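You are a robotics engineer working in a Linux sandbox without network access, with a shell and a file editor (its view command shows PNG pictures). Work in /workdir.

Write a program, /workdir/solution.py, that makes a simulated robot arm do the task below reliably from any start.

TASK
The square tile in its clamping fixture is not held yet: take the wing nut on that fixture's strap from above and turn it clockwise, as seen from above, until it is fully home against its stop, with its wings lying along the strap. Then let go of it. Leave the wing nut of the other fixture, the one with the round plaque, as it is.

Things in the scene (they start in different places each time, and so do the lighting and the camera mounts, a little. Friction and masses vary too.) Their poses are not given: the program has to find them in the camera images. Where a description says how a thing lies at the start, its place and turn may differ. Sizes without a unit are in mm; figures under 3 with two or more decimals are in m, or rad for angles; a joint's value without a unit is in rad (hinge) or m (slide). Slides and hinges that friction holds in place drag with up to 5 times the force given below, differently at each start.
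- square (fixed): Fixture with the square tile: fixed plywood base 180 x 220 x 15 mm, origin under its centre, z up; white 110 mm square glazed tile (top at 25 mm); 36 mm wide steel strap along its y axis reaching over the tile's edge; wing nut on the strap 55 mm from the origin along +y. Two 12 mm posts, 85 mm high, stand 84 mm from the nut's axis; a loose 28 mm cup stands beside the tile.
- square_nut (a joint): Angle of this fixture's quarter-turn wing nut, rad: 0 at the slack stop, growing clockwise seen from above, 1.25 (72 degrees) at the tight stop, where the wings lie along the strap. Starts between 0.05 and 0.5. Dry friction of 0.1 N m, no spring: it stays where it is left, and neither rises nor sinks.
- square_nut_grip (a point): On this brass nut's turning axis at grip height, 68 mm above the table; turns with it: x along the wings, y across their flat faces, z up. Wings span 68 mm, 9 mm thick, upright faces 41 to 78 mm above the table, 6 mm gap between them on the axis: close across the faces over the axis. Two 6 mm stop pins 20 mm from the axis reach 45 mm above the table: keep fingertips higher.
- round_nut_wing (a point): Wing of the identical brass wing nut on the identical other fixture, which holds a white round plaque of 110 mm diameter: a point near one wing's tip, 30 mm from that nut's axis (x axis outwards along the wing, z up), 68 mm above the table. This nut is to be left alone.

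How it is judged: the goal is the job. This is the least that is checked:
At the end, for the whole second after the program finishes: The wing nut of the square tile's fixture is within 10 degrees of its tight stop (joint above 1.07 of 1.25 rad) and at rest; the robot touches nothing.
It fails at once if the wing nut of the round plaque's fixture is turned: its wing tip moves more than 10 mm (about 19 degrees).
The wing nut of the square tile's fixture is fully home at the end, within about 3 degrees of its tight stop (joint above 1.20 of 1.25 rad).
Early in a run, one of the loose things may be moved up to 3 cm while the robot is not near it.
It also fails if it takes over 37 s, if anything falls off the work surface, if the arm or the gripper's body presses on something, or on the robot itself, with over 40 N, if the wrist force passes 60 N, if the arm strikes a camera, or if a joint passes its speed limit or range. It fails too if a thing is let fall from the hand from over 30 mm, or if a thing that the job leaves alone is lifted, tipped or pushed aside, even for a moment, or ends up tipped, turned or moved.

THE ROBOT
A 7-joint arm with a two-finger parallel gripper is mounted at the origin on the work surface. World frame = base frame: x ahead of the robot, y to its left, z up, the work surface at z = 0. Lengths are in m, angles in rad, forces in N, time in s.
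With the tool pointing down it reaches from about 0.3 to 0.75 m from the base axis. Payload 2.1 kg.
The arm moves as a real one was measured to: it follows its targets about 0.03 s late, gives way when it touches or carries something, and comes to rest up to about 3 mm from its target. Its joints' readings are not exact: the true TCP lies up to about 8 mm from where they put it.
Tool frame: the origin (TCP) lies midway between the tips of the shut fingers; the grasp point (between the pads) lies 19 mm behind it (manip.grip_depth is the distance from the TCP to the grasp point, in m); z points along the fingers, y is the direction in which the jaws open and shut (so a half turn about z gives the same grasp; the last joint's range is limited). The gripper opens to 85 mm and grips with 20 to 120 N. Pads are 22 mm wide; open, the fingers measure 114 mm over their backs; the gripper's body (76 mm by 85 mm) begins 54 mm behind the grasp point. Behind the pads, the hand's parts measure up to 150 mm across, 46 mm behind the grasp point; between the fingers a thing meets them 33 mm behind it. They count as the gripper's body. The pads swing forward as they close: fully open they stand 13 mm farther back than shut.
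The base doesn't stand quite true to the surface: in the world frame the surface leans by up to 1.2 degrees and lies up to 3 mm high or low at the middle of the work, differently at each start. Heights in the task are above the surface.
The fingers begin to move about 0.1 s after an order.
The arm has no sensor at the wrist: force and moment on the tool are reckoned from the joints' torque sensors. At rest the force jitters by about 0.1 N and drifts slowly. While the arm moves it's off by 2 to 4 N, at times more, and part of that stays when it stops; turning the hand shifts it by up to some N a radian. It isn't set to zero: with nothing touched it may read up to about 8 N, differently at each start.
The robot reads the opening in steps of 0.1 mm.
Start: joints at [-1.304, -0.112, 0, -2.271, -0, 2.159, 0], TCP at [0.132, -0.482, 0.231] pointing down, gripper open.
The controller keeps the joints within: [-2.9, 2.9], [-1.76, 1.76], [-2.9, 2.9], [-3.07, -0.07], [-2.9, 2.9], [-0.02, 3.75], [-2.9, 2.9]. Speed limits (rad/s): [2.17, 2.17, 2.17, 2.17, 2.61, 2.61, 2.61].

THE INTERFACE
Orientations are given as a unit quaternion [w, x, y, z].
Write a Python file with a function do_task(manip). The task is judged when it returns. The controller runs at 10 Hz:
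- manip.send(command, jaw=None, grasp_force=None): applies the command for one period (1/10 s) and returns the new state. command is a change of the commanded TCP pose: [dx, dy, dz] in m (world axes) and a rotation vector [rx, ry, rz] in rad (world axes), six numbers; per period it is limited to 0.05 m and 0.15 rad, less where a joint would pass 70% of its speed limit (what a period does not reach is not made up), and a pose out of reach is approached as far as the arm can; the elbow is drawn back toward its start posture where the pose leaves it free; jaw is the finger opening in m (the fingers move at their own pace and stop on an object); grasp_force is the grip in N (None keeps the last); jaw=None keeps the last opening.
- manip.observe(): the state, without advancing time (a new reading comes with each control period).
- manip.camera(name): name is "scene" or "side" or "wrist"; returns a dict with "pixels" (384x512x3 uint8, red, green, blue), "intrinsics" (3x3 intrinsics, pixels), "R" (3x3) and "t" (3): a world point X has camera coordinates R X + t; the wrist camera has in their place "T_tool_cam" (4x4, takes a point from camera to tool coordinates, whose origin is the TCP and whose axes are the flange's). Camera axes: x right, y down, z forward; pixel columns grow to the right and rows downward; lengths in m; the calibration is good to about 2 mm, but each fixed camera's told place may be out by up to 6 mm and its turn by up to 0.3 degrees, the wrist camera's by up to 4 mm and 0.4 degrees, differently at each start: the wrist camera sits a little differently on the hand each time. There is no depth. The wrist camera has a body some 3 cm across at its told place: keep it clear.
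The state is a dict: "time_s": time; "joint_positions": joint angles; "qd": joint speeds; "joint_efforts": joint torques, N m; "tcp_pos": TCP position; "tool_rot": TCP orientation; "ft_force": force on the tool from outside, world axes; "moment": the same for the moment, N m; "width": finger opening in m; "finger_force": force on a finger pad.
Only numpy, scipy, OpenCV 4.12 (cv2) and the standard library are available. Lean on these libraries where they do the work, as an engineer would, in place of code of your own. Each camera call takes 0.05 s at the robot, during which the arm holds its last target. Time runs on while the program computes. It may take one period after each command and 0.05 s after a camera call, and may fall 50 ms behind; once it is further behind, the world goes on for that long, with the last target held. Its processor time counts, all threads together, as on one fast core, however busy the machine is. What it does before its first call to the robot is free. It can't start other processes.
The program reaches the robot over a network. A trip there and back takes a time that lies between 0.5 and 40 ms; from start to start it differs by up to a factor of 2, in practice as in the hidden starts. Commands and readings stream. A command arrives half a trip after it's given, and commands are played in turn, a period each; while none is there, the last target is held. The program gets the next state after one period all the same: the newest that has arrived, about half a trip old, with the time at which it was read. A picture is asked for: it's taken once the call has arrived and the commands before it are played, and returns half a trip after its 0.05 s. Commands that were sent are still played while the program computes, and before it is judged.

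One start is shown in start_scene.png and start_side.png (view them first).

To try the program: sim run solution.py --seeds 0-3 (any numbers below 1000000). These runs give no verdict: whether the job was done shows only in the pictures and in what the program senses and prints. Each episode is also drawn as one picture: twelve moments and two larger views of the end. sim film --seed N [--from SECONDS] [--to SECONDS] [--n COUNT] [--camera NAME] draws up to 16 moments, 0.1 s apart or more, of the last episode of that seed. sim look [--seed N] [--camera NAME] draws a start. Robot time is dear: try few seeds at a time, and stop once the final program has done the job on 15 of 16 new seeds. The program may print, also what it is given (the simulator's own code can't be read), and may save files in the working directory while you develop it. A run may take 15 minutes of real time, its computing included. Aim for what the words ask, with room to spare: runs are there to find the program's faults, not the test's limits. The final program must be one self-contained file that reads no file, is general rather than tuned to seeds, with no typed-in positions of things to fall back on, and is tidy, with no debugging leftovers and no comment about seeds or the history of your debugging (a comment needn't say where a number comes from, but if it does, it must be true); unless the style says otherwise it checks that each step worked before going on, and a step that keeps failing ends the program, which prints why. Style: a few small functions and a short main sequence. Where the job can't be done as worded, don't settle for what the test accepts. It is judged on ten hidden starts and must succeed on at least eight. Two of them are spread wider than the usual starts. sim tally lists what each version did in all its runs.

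View /workdir/start_scene.png

View /workdir/start_side.png

```bash
cd /workdir; ls -la; sim --help; sim run --help; sim look --help; sim film --help; nproc; python3 -c "import cv2,scipy,numpy;print(cv2.__version__,scipy.__version__,numpy.__version__)"
```

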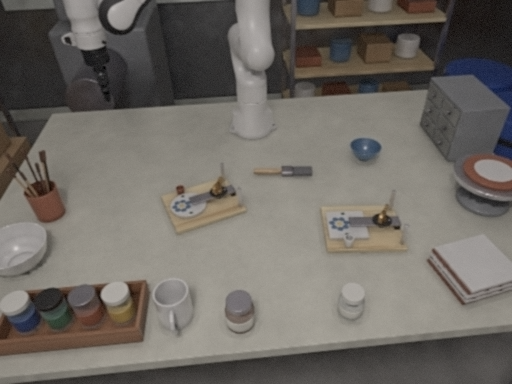

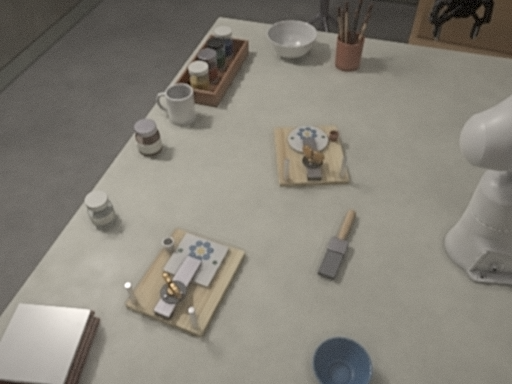

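```text
total 520
drwxr-xr-x  3 agent agent   4096 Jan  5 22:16 .
drwxr-xr-x 23 root  root    4096 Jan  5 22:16 ..
drwxr-xr-x  2 agent agent   4096 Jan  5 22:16 pics
-rw-r--r--  1 agent agent 254151 Jan  1  1970 start_scene.png
-rw-r--r--  1 agent agent 258318 Jan  1  1970 start_side.png
usage: sim [-h] {run,look,film,tally} ...

positional arguments:
  {run,look,film,tally}

options:
  -h, --help            show this help message and exit
usage: sim run [-h] [--seeds SEEDS] [--film] program

positional arguments:
  program

options:
  -h, --help     show this help message and exit
  --seeds SEEDS
  --film
usage: sim look [-h] [--seed SEED] [--camera CAMERA]

options:
  -h, --help       show this help message and exit
  --seed SEED
  --camera CAMERA
usage: sim film [-h] [--seed SEED] [--from START] [--to STOP] [--n N]
                [--camera CAMERA]

options:
  -h, --help       show this help message and exit
  --seed SEED
  --from START
  --to STOP
  --n N
  --camera CAMERA
4
4.12.0 1.16.1 2.3.5
```

```bash
cd /workdir; for s in 0 1 2 3 4 5 6 7; do sim look --seed $s; done; sim look --seed 0 --camera wrist; ls -la pics; sim tally
```

```text
picture: /workdir/pics/look_1.png
picture: /workdir/pics/look_2.png
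picture: /workdir/pics/look_3.png
picture: /workdir/pics/look_4.png
picture: /workdir/pics/look_5.png
picture: /workdir/pics/look_6.png
picture: /workdir/pics/look_7.png
picture: /workdir/pics/look_8.png
picture: /workdir/pics/look_9.png
total 2296
drwxr-xr-x 2 agent agent   4096 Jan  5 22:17 .
drwxr-xr-x 3 agent agent   4096 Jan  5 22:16 ..
-rw-r--r-- 1 agent agent 257975 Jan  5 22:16 look_1.png
-rw-r--r-- 1 agent agent 266486 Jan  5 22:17 look_2.png
-rw-r--r-- 1 agent agent 261295 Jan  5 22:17 look_3.png
-rw-r--r-- 1 agent agent 257775 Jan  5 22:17 look_4.png
-rw-r--r-- 1 agent agent 264540 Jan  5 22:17 look_5.png
-rw-r--r-- 1 agent agent 265324 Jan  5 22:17 look_6.png
-rw-r--r-- 1 agent agent 263509 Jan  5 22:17 look_7.png
-rw-r--r-- 1 agent agent 253546 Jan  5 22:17 look_8.png
-rw-r--r-- 1 agent agent 239976 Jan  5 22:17 look_9.png
no runs yet
```

```bash
cd /workdir; python3 -c "
import cv2,numpy as np
I=[cv2.imread(f'pics/look_{i}.png') for i in range(1,10)]
cv2.imwrite('m.png',np.vstack([np.hstack(I[i:i+3]) for i in (0,3,6)]))"
```

View /workdir/m.png

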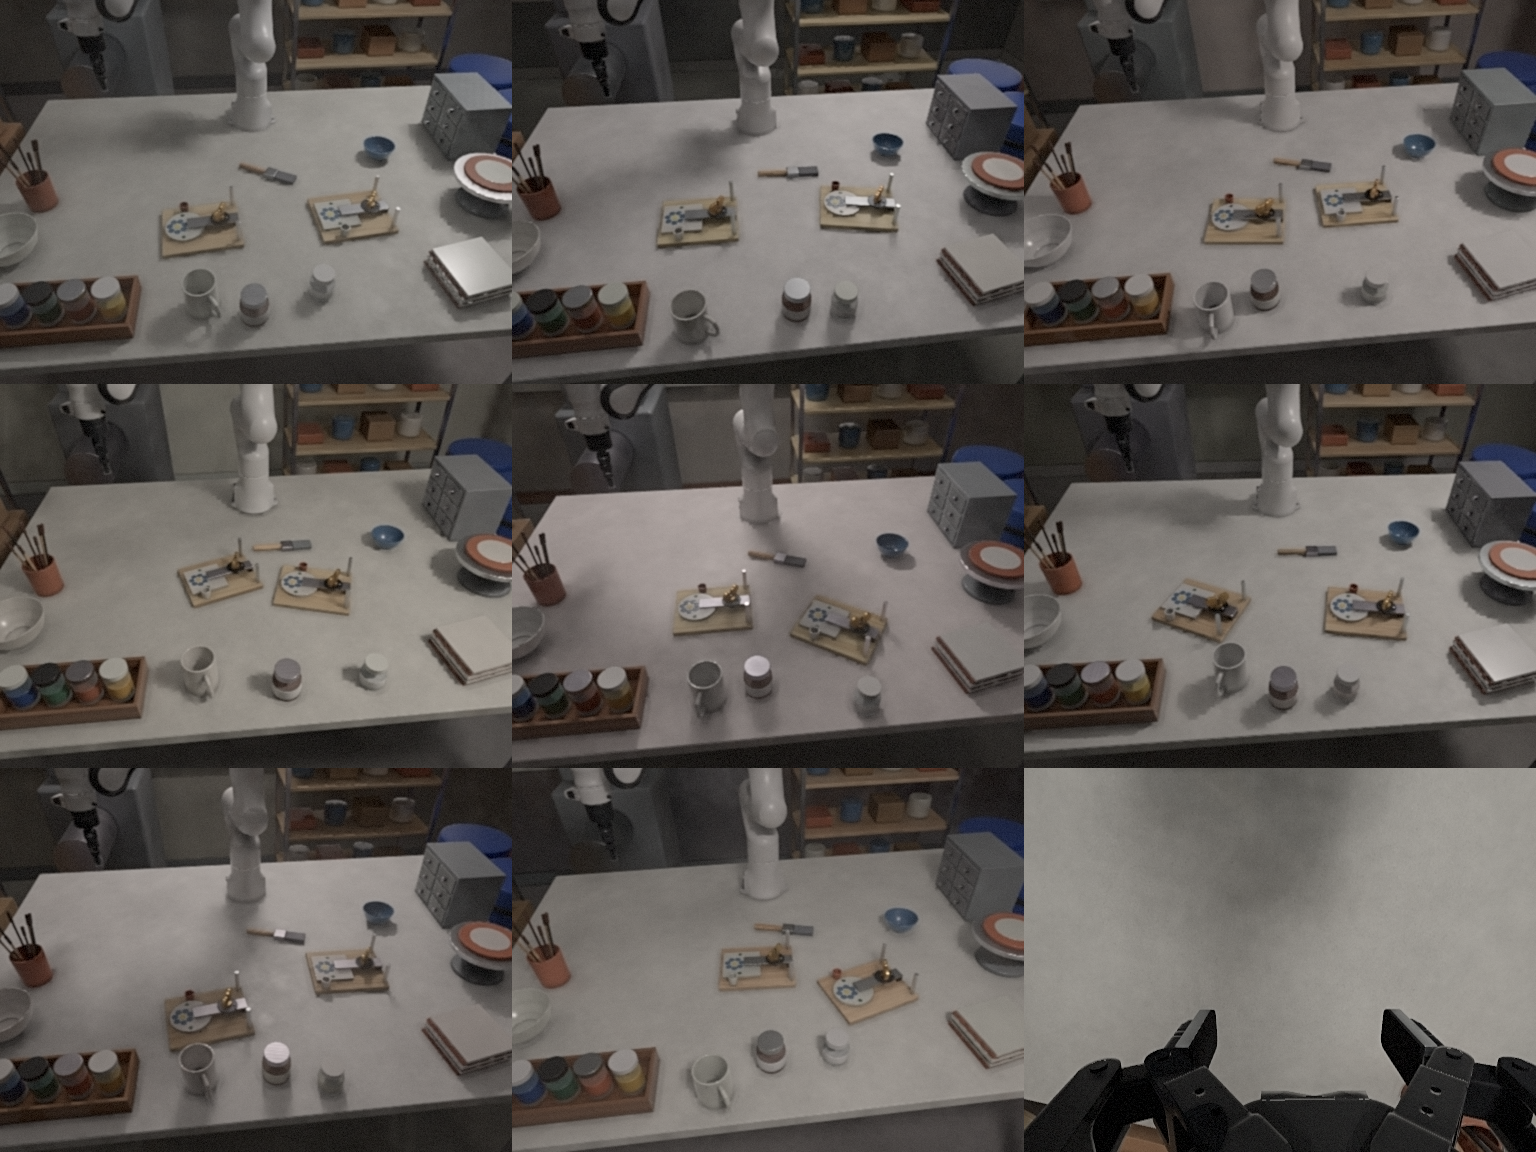

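```bash
cd /workdir; mkdir -p data; cat > grab.py <<'E'
import pickle,os,numpy as np
def do_task(manip):
    d={n:manip.camera(n) for n in ("scene","side","wrist")}
    d['state']=manip.observe()
    np.set_printoptions(precision=4,suppress=True)
    for n in ("scene","side","wrist"): print(n,{k:v for k,v in d[n].items() if k!='pixels'})
    print(d['state'],manip.grip_depth, os.getcwd())
    tag="%.5f"%d['scene']['t'][0]
    print(tag)
    pickle.dump(d,open(f'data/g_{tag}.pkl','wb'))
E
sim run grab.py --seeds 0-1; ls data pics; sim tally
```

```text
seed 0: ran (1.5 s)
  peaks (forces smoothed over 0.04 s; joint_speed as a share of its limit): {'wrist_N': 0.04, 'joint_speed': 0.0}
  printed:
    scene {'intrinsics': array([[414.9635,   0.    , 267.0715],
           [  0.    , 414.9635, 200.3237],
           [  0.    ,   0.    ,   1.    ]]), 'R': array([[ 0.0889,  0.9959,  0.0168],
           [ 0.6613, -0.0464, -0.7487],
           [-0.7449,  0.0777, -0.6627]]), 't': array([-0.0637, -0.294 ,  1.6292])}
    side {'intrinsics': array([[480.5401,   0.    , 255.4533],
           [  0.    , 480.5401, 192.8191],
           [  0.    ,   0.    ,   1.    ]]), 'R': array([[-0.9429, -0.3328,  0.0113],
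           [-0.2453,  0.6712, -0.6995],
           [ 0.2252, -0.6624, -0.7145]]), 't': array([0.5053, 0.1788, 1.0732])}
    wrist {'intrinsics': array([[273.5543,   0.    , 257.495 ],
           [  0.    , 273.5543, 195.1877],
           [  0.    ,   0.    ,   1.    ]]), 'T_tool_cam': array([[-0.0007,  0.9657,  0.2595, -0.065 ],
           [-1.    , -0.0009,  0.0004,  0.0082],
           [ 0.0006, -0.2595,  0.9657, -0.1419],
           [ 0.    ,  0.    ,  0.    ,  1.    ]])}
    {'time_s': 0.1917, 'joint_positions': array([-1.304 , -0.1119, -0.    , -2.2727, -0.0001,  2.1596, -0.    ]), 'qd': array([-0.0047,  0.003 , -0.0013,  0.0023,  0.0005, -0.0005,  0.0002]), 'joint_efforts': array([ -1.0329, -27.7176,  -1.13  ,  24.8142,   0.3891,   3.2023,
             0.1576]), 'tcp_pos': array([ 0.1316, -0.4817,  0.2306]), 'tool_rot': array([-0.0004,  0.7949, -0.6068, -0.0005]), 'ft_force': array([ 1.5289,  1.4494, -2.3362]), 'moment': array([ 0.2364, -0.141 ,  0.0708]), 'finger_force': 0.0, 'width': 0.085347} 0.0187 /workdir
    -0.06368
seed 1: ran (1.49 s)
  peaks (forces smoothed over 0.04 s; joint_speed as a share of its limit): {'wrist_N': 0.05, 'joint_speed': 0.0}
  printed:
    scene {'intrinsics': array([[414.9635,   0.    , 267.0715],
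           [  0.    , 414.9635, 200.3237],
           [  0.    ,   0.    ,   1.    ]]), 'R': array([[ 0.12  ,  0.9928,  0.0048],
           [ 0.6306, -0.0725, -0.7727],
           [-0.7667,  0.0958, -0.6348]]), 't': array([-0.0884, -0.2852,  1.6161])}
    side {'intrinsics': array([[480.5401,   0.    , 255.4533],
           [  0.    , 480.5401, 192.8191],
           [  0.    ,   0.    ,   1.    ]]), 'R': array([[-0.9538, -0.3003,  0.0014],
           [-0.2156,  0.6814, -0.6994],
           [ 0.2091, -0.6675, -0.7147]]), 't': array([0.5134, 0.1531, 1.1001])}
    wrist {'intrinsics': array([[273.5543,   0.    , 257.495 ],
           [  0.    , 273.5543, 195.1877],
           [  0.    ,   0.    ,   1.    ]]), 'T_tool_cam': array([[-0.0007,  0.9657,  0.2595, -0.065 ],
           [-1.    , -0.0009,  0.0004,  0.0082],
           [ 0.0006, -0.2595,  0.9657, -0.1419],
           [ 0.    ,  0.    ,  0.    ,  1.    ]])}
    {'time_s': 0.1833, 'joint_positions': array([-1.304 , -0.1119,  0.    , -2.2727, -0.0001,  2.1596,  0.    ]), 'qd': array([-0.0057, -0.002 ,  0.0024,  0.0006, -0.0007,  0.0037, -0.0029]), 'joint_efforts': array([  0.8562, -27.0916,   0.7848,  22.9902,   0.6256,   2.4908,
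             0.0751]), 'tcp_pos': array([ 0.1316, -0.4817,  0.2306]), 'tool_rot': array([-0.0003,  0.7949, -0.6068, -0.0005]), 'ft_force': array([-0.1274, -2.3035, -0.5875]), 'moment': array([-0.0059,  0.0102, -0.0189]), 'finger_force': 0.0, 'width': 0.085347} 0.0187 /workdir
    -0.08840
2 run
data:
g_-0.06368.pkl
g_-0.08840.pkl

pics:
look_1.png
look_2.png
look_3.png
look_4.png
look_5.png
look_6.png
look_7.png
look_8.png
look_9.png
version 1, grab.py: 2 runs, on seeds 0-1; peak wrist force 0 N, highest fall 0 mm, largest shift of a thing to be left alone 0 mm
The program as it stands hasn't run.
```

```bash
cd /workdir; cat > t1.py <<'E'
import pickle,glob,cv2,numpy as np
rows=[]
for f in sorted(glob.glob('data/g_*')):
    d=pickle.load(open(f,'rb')); r=[]
    for n in ('scene','side'):
        c=d[n]; P=c['intrinsics']@np.c_[c['R'],c['t']]
        s=.0015
        A=np.array([[0,s,.2],[s,0,-.55],[0,0,.015],[0,0,1]])
        r.append(cv2.warpPerspective(c['pixels'],P@A,(740,470),flags=cv2.WARP_INVERSE_MAP|cv2.INTER_CUBIC))
    rows.append(np.hstack(r))
cv2.imwrite('m.png',np.vstack(rows)[...,::-1])
E
python3 t1.py
```

View /workdir/m.png

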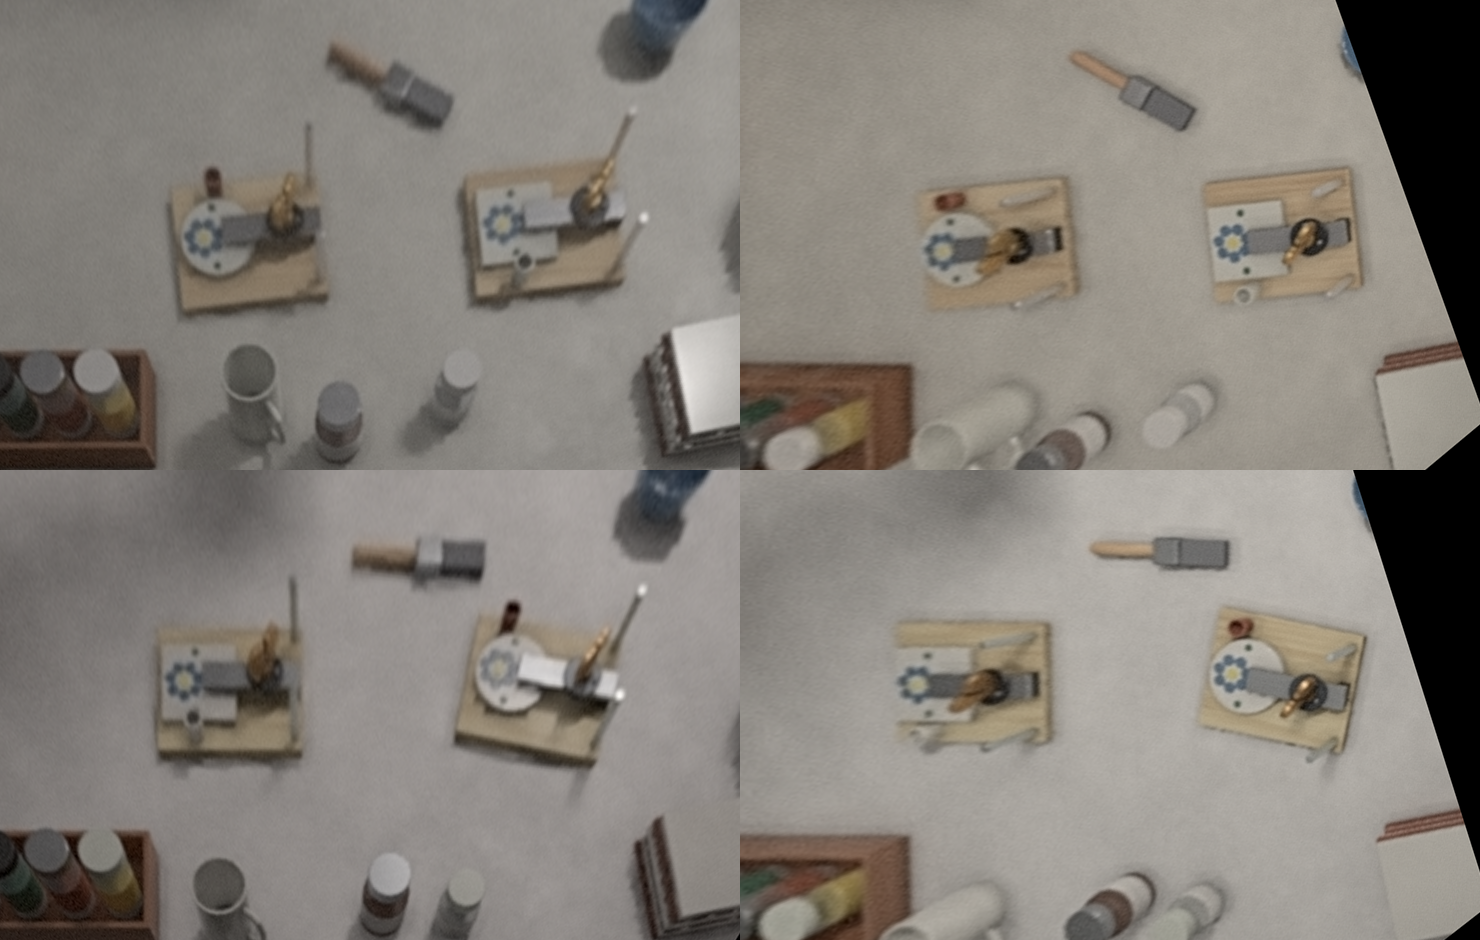

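```bash
cd /workdir; cat > common.py <<'E'
import cv2
import numpy as np
from scipy.spatial.transform import Rotation

def rot_z(a):
    return Rotation.from_rotvec([0, 0, a]).as_matrix()

def tool_matrix(state):
    return Rotation.from_quat(state["tool_rot"], scalar_first=True).as_matrix()

def warmth(pixels):
    rgb = pixels.astype(np.float32)
    return (rgb[..., 0] - rgb[..., 2]) / (rgb.sum(axis=2) + 30)

def wood_template(yaw, square, step, half=0.16):
    g = np.arange(-round(half/step), round(half/step) + 1) * step
    wx, wy = np.meshgrid(g, g)
    x, y = wx*np.cos(yaw) + wy*np.sin(yaw), wy*np.cos(yaw) - wx*np.sin(yaw)
    base = (abs(x) < .09) & (abs(y) < .11)
    tile = (np.maximum(abs(x), abs(y+.045)) if square else np.hypot(x, y+.045)) < .055
    strap = (abs(x) < .018) & (y > -.04) & (y < .1)
    return cv2.GaussianBlur((base & ~tile & ~strap).astype(np.float32), (0, 0), .7)

def coarse(cams, step=.005):
    x0, y0 = .1, -.7
    maps = []
    for c in cams:
        P = c['intrinsics'] @ np.c_[c['R'], c['t']]
        A = np.array([[step, 0, x0], [0, step, y0], [0, 0, .015], [0, 0, 1]])
        m = cv2.warpPerspective(cv2.GaussianBlur(warmth(c['pixels']),(0,0),.7), P@A, (170, 280), flags=cv2.WARP_INVERSE_MAP|cv2.INTER_LINEAR, borderValue=np.nan)
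        maps.append(np.clip(m - np.nanmedian(m), 0, .12))
    m = np.ma.masked_invalid(maps).mean(axis=0).filled(0).astype(np.float32)
    yaws = np.radians(np.arange(-180, 180, 6))
    sc = np.array([cv2.matchTemplate(m, wood_template(a, True, step)+wood_template(a, False, step), cv2.TM_CCOEFF_NORMED) for a in yaws])
    out = []
    for _ in range(3):
        k, r, c = np.unravel_index(sc.argmax(), sc.shape)
        out.append((x0+.16+c*step, y0+.16+r*step, yaws[k], sc[k, r, c]))
        sc[:, max(r-30, 0):r+30, max(c-30, 0):c+30] = -1
    return out

class Arm:
    def __init__(s, manip):
        s.m = manip; s.state = manip.observe()
        s.pos = np.array(s.state['tcp_pos']); R = tool_matrix(s.state); s.yaw = np.arctan2(R[1,0], R[0,0])
    def step(s, d=(0,0,0), dyaw=0, **kw):
        s.state = s.m.send([*d, 0, 0, dyaw], **kw); s.pos = s.pos + d; s.yaw += dyaw
    def move(s, pos, yaw, v=.3, w=1.0, **kw):
        d = np.array(pos) - s.pos; a = yaw - s.yaw
        n = max(int(np.ceil(15*max(np.linalg.norm(d)/v, abs(a)/w))), 4)
        u = np.linspace(0, 1, n+1)
        for f in np.diff(u*u*(3-2*u)): s.step(d*f, a*f, **kw)
        for _ in range(3): s.step()
E
cat > t2.py <<'E'
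from common import *
import pickle,glob,time
np.set_printoptions(precision=3,suppress=True)
for f in sorted(glob.glob('data/g_*')):
    d=pickle.load(open(f,'rb'));t=time.process_time();print(np.array(coarse([d['scene'],d['side']])),time.process_time()-t)
for i in range(1,9):
    c=dict(d['scene']);c['pixels']=cv2.imread(f'pics/look_{i}.png')[...,::-1]
    print(np.array(coarse([c])).ravel())
E
python3 t2.py
cp common.py collect.py; cat >> collect.py <<'E'
import pickle
def do_task(manip):
    np.set_printoptions(precision=4,suppress=True)
    d={n:manip.camera(n) for n in ("scene","side","wrist")}
    fx=sorted(coarse([d['scene'],d['side']])[:2],key=lambda f:f[1]); d['fx']=fx; d['views']=[]
    arm=Arm(manip)
    for i,(x,y,a,_) in enumerate(fx):
        nut=np.array([x,y,0])+rot_z(a)@[0,.055,0]
        for z,yaw,off in ((.17,a,-.04),(.115,a-.6,0),(.115,a-np.pi/2,0)):
            arm.move(nut+[0,0,z]+rot_z(a)@[0,off,0],yaw)
            c=manip.camera('wrist'); c['state']=manip.observe(); c['i']=i; d['views'].append(c)
            R=tool_matrix(c['state'])
            print(round(c['state']['time_s'],1),arm.pos,c['state']['tcp_pos']-arm.pos,np.arctan2(R[1,0],R[0,0])-arm.yaw,c['state']['joint_positions'][6],c['state']['ft_force'],c['state']['moment'])
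    pickle.dump(d,open('data/c_%.5f.pkl'%d['scene']['t'][0],'wb'))
E
```

```text
[[ 0.55   0.265  0.105  0.858]
 [ 0.565 -0.175  0.105  0.826]
 [ 0.785 -0.4   -1.571  0.521]] 0.21524315299999996
[[ 0.515  0.26  -0.209  0.883]
 [ 0.52  -0.205  0.     0.791]
 [ 0.785  0.515 -2.932  0.528]] 0.05332351000000002
[ 0.56  -0.165  0.105  0.78   0.56   0.265  0.105  0.779  0.785 -0.4
 -1.571  0.54 ]
[ 0.53  -0.205  0.105  0.733  0.515  0.26  -0.209  0.715  0.785  0.495
 -1.571  0.507]
[ 0.54  -0.105 -0.209  0.803  0.5    0.22  -0.105  0.73   0.785 -0.38
 -1.571  0.571]
[ 0.495  0.17  -0.314  0.751  0.42  -0.115  0.314  0.722  0.785 -0.385
 -1.571  0.563]
[ 0.665  0.17  -0.628  0.822  0.55  -0.165  0.     0.778  0.785 -0.41
 -1.571  0.455]
[ 0.605  0.22  -0.209  0.784  0.545 -0.23  -0.524  0.765  0.785 -0.405
 -1.571  0.552]
[ 0.645 -0.15   0.105  0.813  0.5    0.265  0.     0.758  0.785  0.485
 -1.571  0.527]
[ 0.585  0.265  0.314  0.814  0.45  -0.035 -0.105  0.737  0.785 -0.38
 -1.571  0.477]
```

```bash
cd /workdir; sim tally; ls data; sim run collect.py --seeds 1,4 2>&1 || (sim run collect.py --seeds 4-5); ls data
```

```text
version 1, grab.py: 2 runs, on seeds 0-1; peak wrist force 0 N, highest fall 0 mm, largest shift of a thing to be left alone 0 mm
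The program as it stands hasn't run.
g_-0.06368.pkl
g_-0.08840.pkl
seed 1: ran (13.18 s)
  peaks (forces smoothed over 0.04 s; joint_speed as a share of its limit): {'wrist_N': 1.15, 'joint_speed': 0.43}
  printed:
    3.0 [ 0.52 -0.19  0.17] [-0.     -0.0011 -0.0004] -0.0012764308810808134 -0.3161364891168207 [ 0.5839  2.8693 -0.1625] [0.0041 0.0283 0.2389]
    4.3 [ 0.52  -0.15   0.115] [-0.0005 -0.0007 -0.0004] -0.0014753705756607172 0.3507719582217755 [ 1.2086  0.6416 -0.2839] [-0.001   0.0117  0.1154]
    6.2 [ 0.52  -0.15   0.115] [-0.0003 -0.001  -0.0007] -2.49837407673148e-06 1.2931107268870587 [-1.2479 -2.6342 -0.0827] [-0.0264  0.0066 -0.0381]
    8.8 [0.5181 0.2747 0.17  ] [ 0.     -0.0013 -0.0005] -0.0019130973048650524 0.746536520335846 [ 1.1744  1.7949 -0.355 ] [0.0143 0.0407 0.1702]
    10.0 [0.5264 0.3138 0.115 ] [ 0.0002 -0.0013 -0.0005] -0.0020572998064546377 1.3836794238455643 [-0.0446 -1.1816 -0.6097] [ 0.0001  0.0552 -0.0552]
    11.9 [0.5264 0.3138 0.115 ] [ 0.0002 -0.001  -0.0004] -0.00028140933704556836 2.300817716779912 [-0.9225 -3.0852 -0.8603] [ 0.0117 -0.0346  0.0418]
seed 4: ran (13.09 s)
  peaks (forces smoothed over 0.04 s; joint_speed as a share of its limit): {'wrist_N': 1.29, 'joint_speed': 0.43}
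  printed:
    3.2 [ 0.5284 -0.1501  0.17  ] [ 0.     -0.0011 -0.0004] -0.0014715352378991686 -0.34936347476672447 [ 0.2486 -1.3178 -0.4426] [-0.3    -0.0543  0.0782]
    4.5 [ 0.5243 -0.1103  0.115 ] [-0.0005 -0.0008 -0.0003] -0.0014696211346935106 0.31896366861441966 [-0.4098 -2.0432  0.0786] [-0.3501  0.0627  0.1155]
    6.4 [ 0.5243 -0.1103  0.115 ] [-0.0003 -0.0011 -0.0007] 8.6799909133628e-06 1.263183433675843 [-1.7465 -0.4754 -0.3568] [-0.0513  0.2702  0.0942]
    8.6 [0.6488 0.2021 0.17  ] [ 0.0001 -0.0011 -0.0008] -0.002000675537002339 0.9862784914670103 [-0.2044 -1.0128 -1.1115] [-0.1741  0.019   0.066 ]
    9.9 [0.6723 0.2345 0.115 ] [ 0.     -0.0012 -0.0002] -0.0016008123947708341 1.5741270597210864 [-2.0091 -1.2657 -0.3682] [-0.1801  0.3133  0.1329]
    11.8 [0.6723 0.2345 0.115 ] [ 0.0002 -0.0005  0.0001] -0.0005315954842939341 2.492797830342458 [-1.8481  2.3936 -0.6782] [0.3838 0.2036 0.0952]
seed 1 drawn, picture: /workdir/pics/film_4_1.png
seed 4 drawn, picture: /workdir/pics/film_4_4.png
2 run
c_-0.07928.pkl
c_-0.08840.pkl
g_-0.06368.pkl
g_-0.08840.pkl
```

```bash
cd /workdir; cat > t3.py <<'E'
import pickle,glob,cv2,numpy as np
rows=[]
for f in sorted(glob.glob('data/c_*')):
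    d=pickle.load(open(f,'rb')); v=[c['pixels'] for c in d['views']]
    rows+=[np.hstack(v[:3]),np.hstack(v[3:])]
cv2.imwrite('m.png',np.vstack(rows)[...,::-1])
E
python3 t3.py
```

View /workdir/m.png

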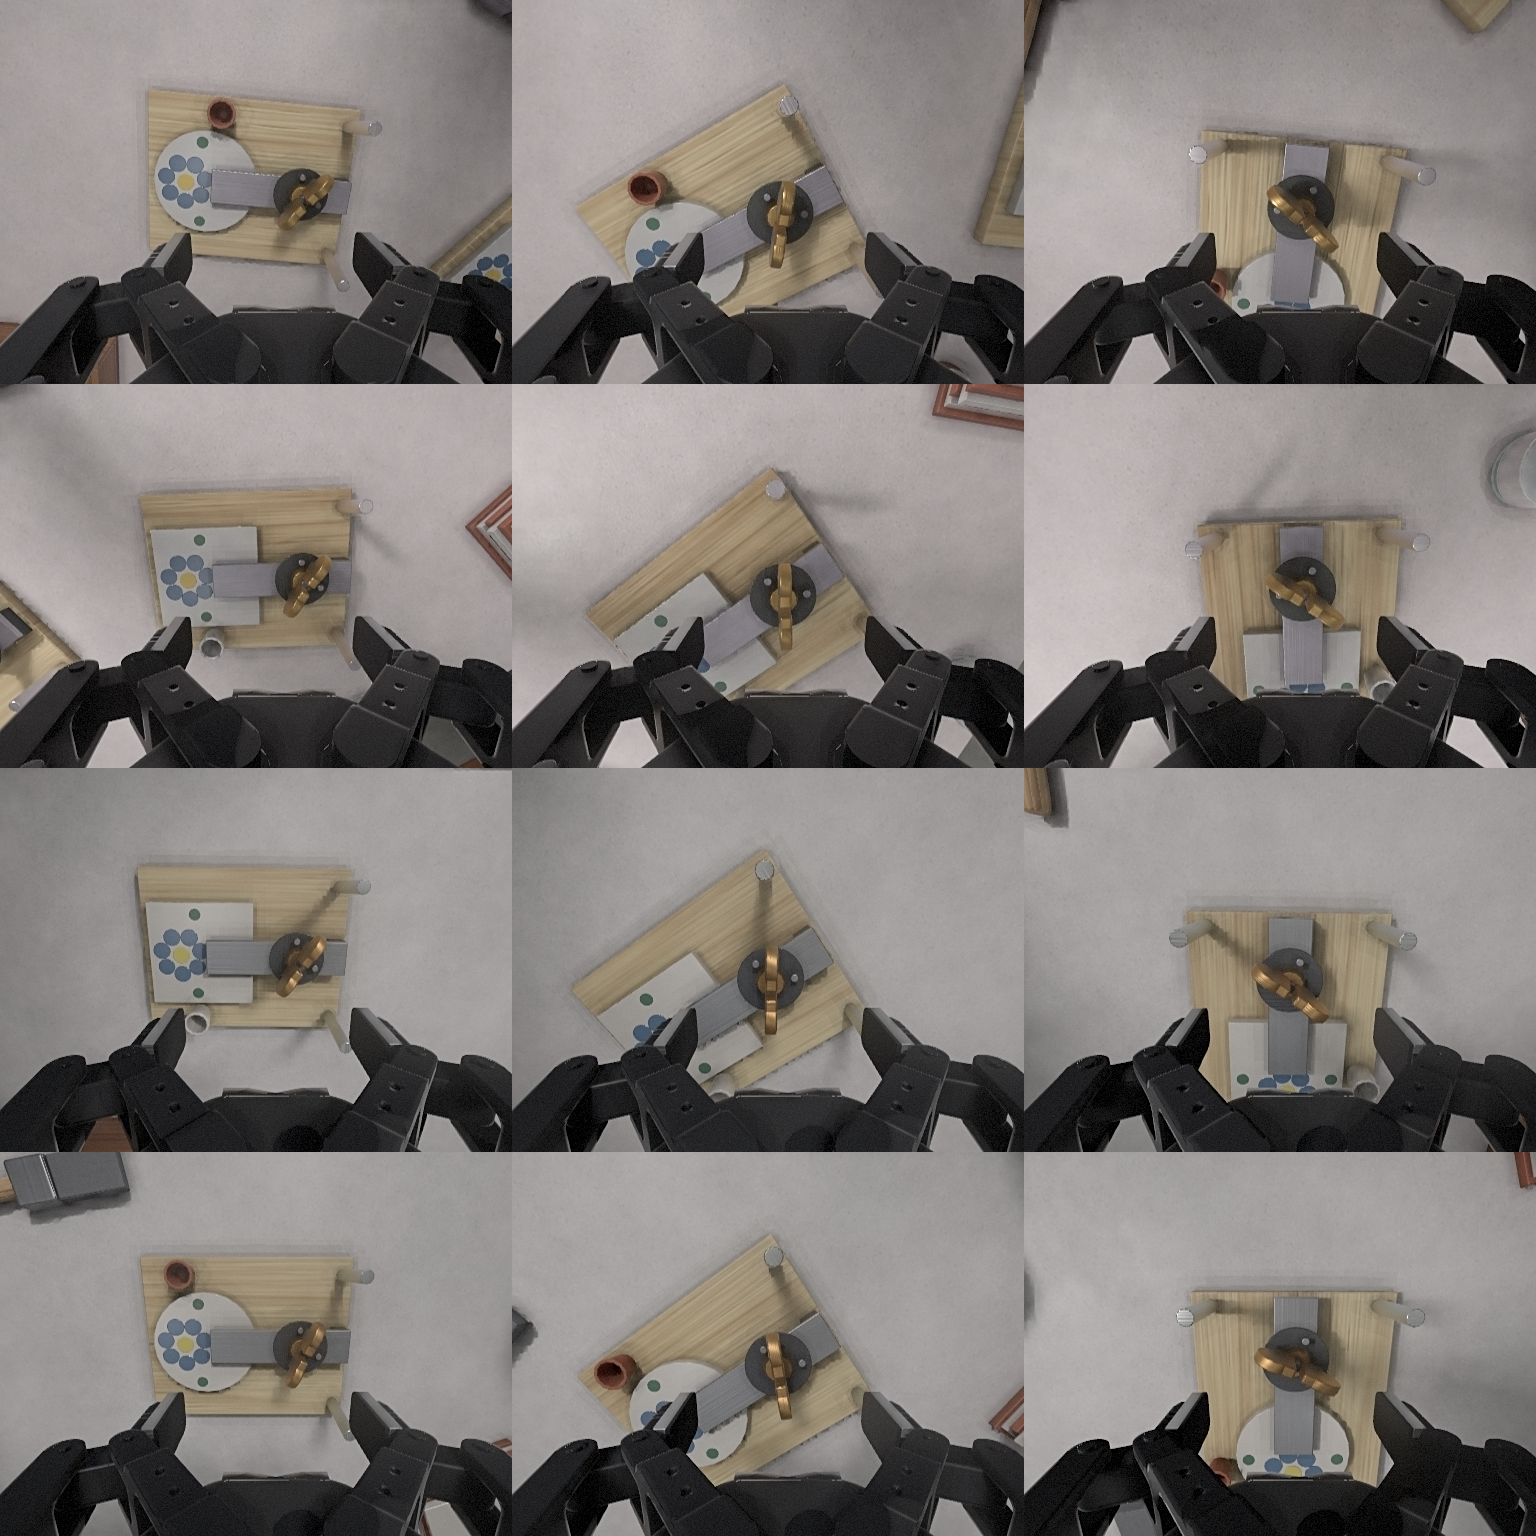

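```bash
cd /workdir; cat > t4.py <<'E'
from common import *
import pickle,glob
rows=[]
for f in sorted(glob.glob('data/c_*')):
    d=pickle.load(open(f,'rb')); v=[c['pixels'][150:280,215:345] for c in d['views'][:4]]
    rows+=[np.hstack([cv2.resize(x,None,fx=3,fy=3,interpolation=cv2.INTER_CUBIC) for x in v])]
    rows+=[np.hstack([cv2.resize(np.dstack([np.clip(warmth(x)*500+30,0,255).astype(np.uint8)]*3),None,fx=3,fy=3,interpolation=cv2.INTER_CUBIC) for x in v])]
cv2.imwrite('m.png',np.vstack(rows)[...,::-1])
E
python3 t4.py
```

View /workdir/m.png

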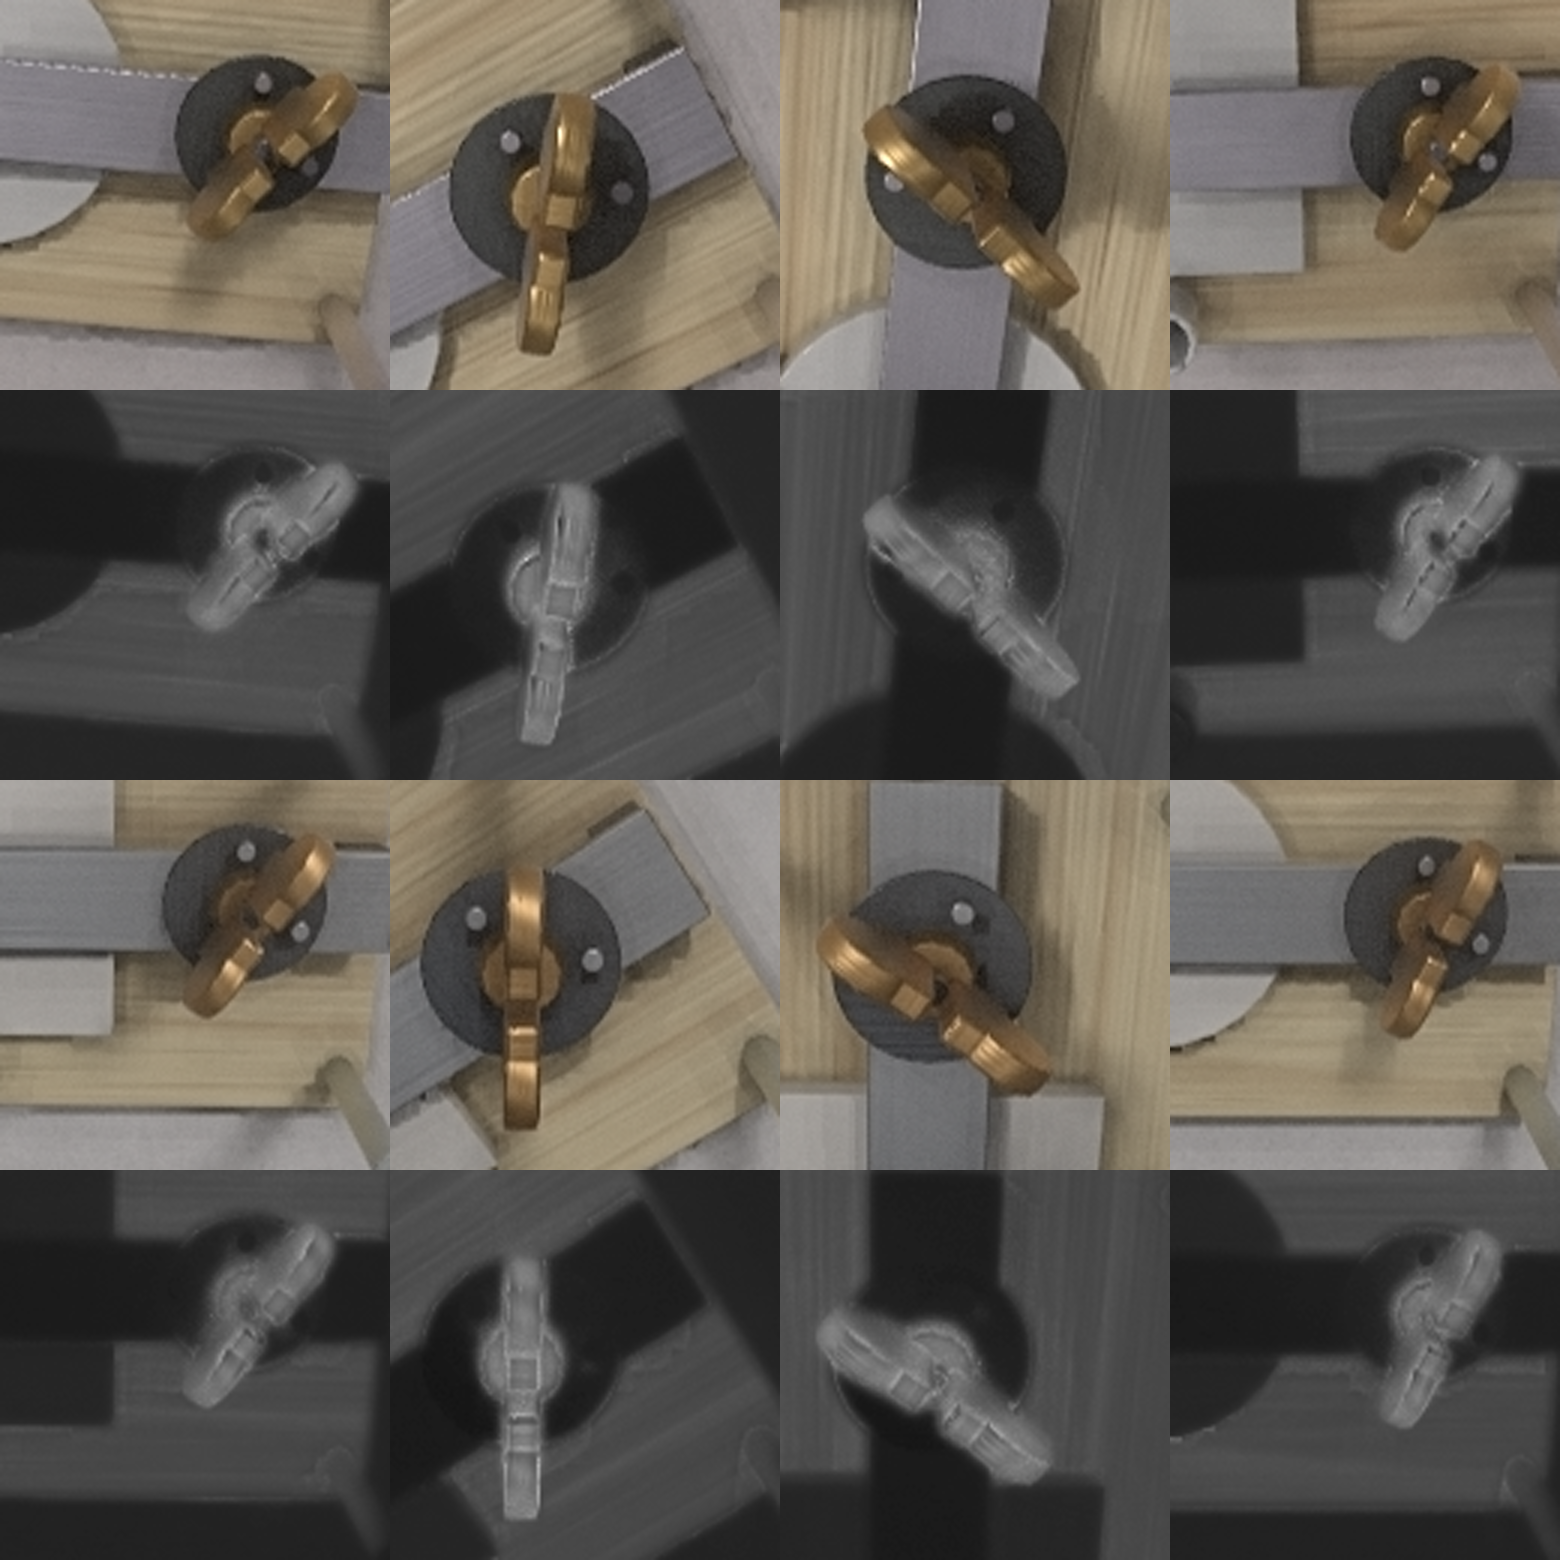

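```bash
cd /workdir; cat > t5.py <<'E'
from common import *
import pickle,glob,time
from scipy.ndimage import map_coordinates, gaussian_filter1d
from scipy.optimize import least_squares
np.set_printoptions(precision=2,suppress=True,linewidth=150)
def proj(c):
    T=np.eye(4);T[:3,:3]=tool_matrix(c['state']);T[:3,3]=c['state']['tcp_pos']
    return c['intrinsics']@np.linalg.inv(T@c['T_tool_cam'])[:3]
def project(P,pose,pts):
    w=pts@rot_z(pose[3]).T+pose[:3]; h=w@P[:,:3].T+P[:,3]; return h[...,:2]/h[...,2:]
def sample(im,uv): return map_coordinates(im,[uv[...,1],uv[...,0]],order=1)
def outline():
    p=[];n=[]
    for s in(-1,1):
        for u in np.linspace(-.9,.9,30):
            p+=[(s*.09,u*.11,.015),(u*.09,s*.11,.015)];n+=[(s,0,0),(0,s,0)]
    return np.array(p),np.array(n,float)
def fit(c,pose):
    P=proj(c);w=warmth(c['pixels']);p,n=outline()
    g=c['pixels'].max(axis=2).astype(np.float32); lit=g/np.median(g)
    for reach in(.025,.008,.005):
        o=np.linspace(-reach,reach,81)
        uv=project(P,pose,p[:,None]+o[:,None]*n[:,None])
        dr=-gaussian_filter1d(sample(w,uv),.001/(o[1]-o[0]),order=1,axis=1,mode='nearest')/(o[1]-o[0])*.001
        k=dr.argmax(1); ok=(dr.max(1)>.005)&(sample(lit,uv).min(1)>.4)
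        hit=uv[np.arange(len(p)),k][ok]
        t=project(P,pose,p+np.cross(n,[0,0,.001]))-project(P,pose,p); t=(t/np.linalg.norm(t,axis=1)[:,None])[ok]
        nn=np.c_[t[:,1],-t[:,0]]
        r=least_squares(lambda q:((project(P,q,p[ok])-hit)*nn).sum(1),pose,loss='soft_l1' if reach>.01 else 'cauchy',f_scale=.7,x_scale=[1,1,1,10]);pose=r.x
    return pose,r.fun,hit
rows=[];r2=[]
for f in sorted(glob.glob('data/c_*')):
    d=pickle.load(open(f,'rb'));ims=[]
    for j,c in enumerate(d['views']):
        x,y,a,_=d['fx'][c['i']];t=time.process_time()
        pose,res,hit=fit(c,np.array([x,y,0,a]))
        print((pose[:3]+rot_z(pose[3])@[0,.055,0])*1e3,np.degrees(pose[3]).round(2),len(res),(abs(res)<1).sum(),np.median(abs(res)).round(2),round(time.process_time()-t,3))
        im=c['pixels'].copy()
        for h in hit: im[int(round(h[1])),int(round(h[0]))]=(255,0,0)
        ims.append(im)
        if j%3==0:
            T=np.eye(4);T[:3,:3]=rot_z(pose[3]);T[:3,3]=pose[:3];s=.0004
            A=np.array([[s,0,-.12],[0,-s,.14],[0,0,.025],[0,0,1]])
            o=cv2.warpPerspective(c['pixels'],proj(c)@T@A,(600,700),flags=cv2.WARP_INVERSE_MAP|cv2.INTER_CUBIC)
            o[::25,::2]=(255,0,0);o[::2,::25]=(255,0,0);o[350]=0;o[:,300]=0;r2.append(o)
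    rows+=[np.hstack(ims[:3]),np.hstack(ims[3:])]
cv2.imwrite('m.png',np.vstack([np.hstack(r2[:2]),np.hstack(r2[2:])])[...,::-1])
E
python3 t5.py
```

View /workdir/m.png

```text
[ 532.45 -115.58    1.71] 0.72 105 94 0.33 0.024
[ 531.52 -115.3     1.84] 0.82 77 73 0.26 0.021
[ 531.67 -113.96    1.04] 0.7 57 53 0.27 0.02
[678.01 226.15  -0.53] -34.32 100 93 0.29 0.022
[677.91 226.8    0.24] -34.36 71 67 0.23 0.02
[678.04 226.76  -1.34] -33.76 52 42 0.33 0.021
[ 523.69 -160.8     1.71] -0.85 102 101 0.25 0.02
[ 520.75 -161.07    1.82] -0.83 84 79 0.29 0.019
[ 517.44 -158.61    1.36] -0.74 55 55 0.15 0.018
[533.86 305.77   1.68] -12.09 105 102 0.31 0.019
[531.   305.78   2.05] -12.09 88 83 0.21 0.021
[528.38 308.85   1.51] -12.06 58 57 0.11 0.02
```

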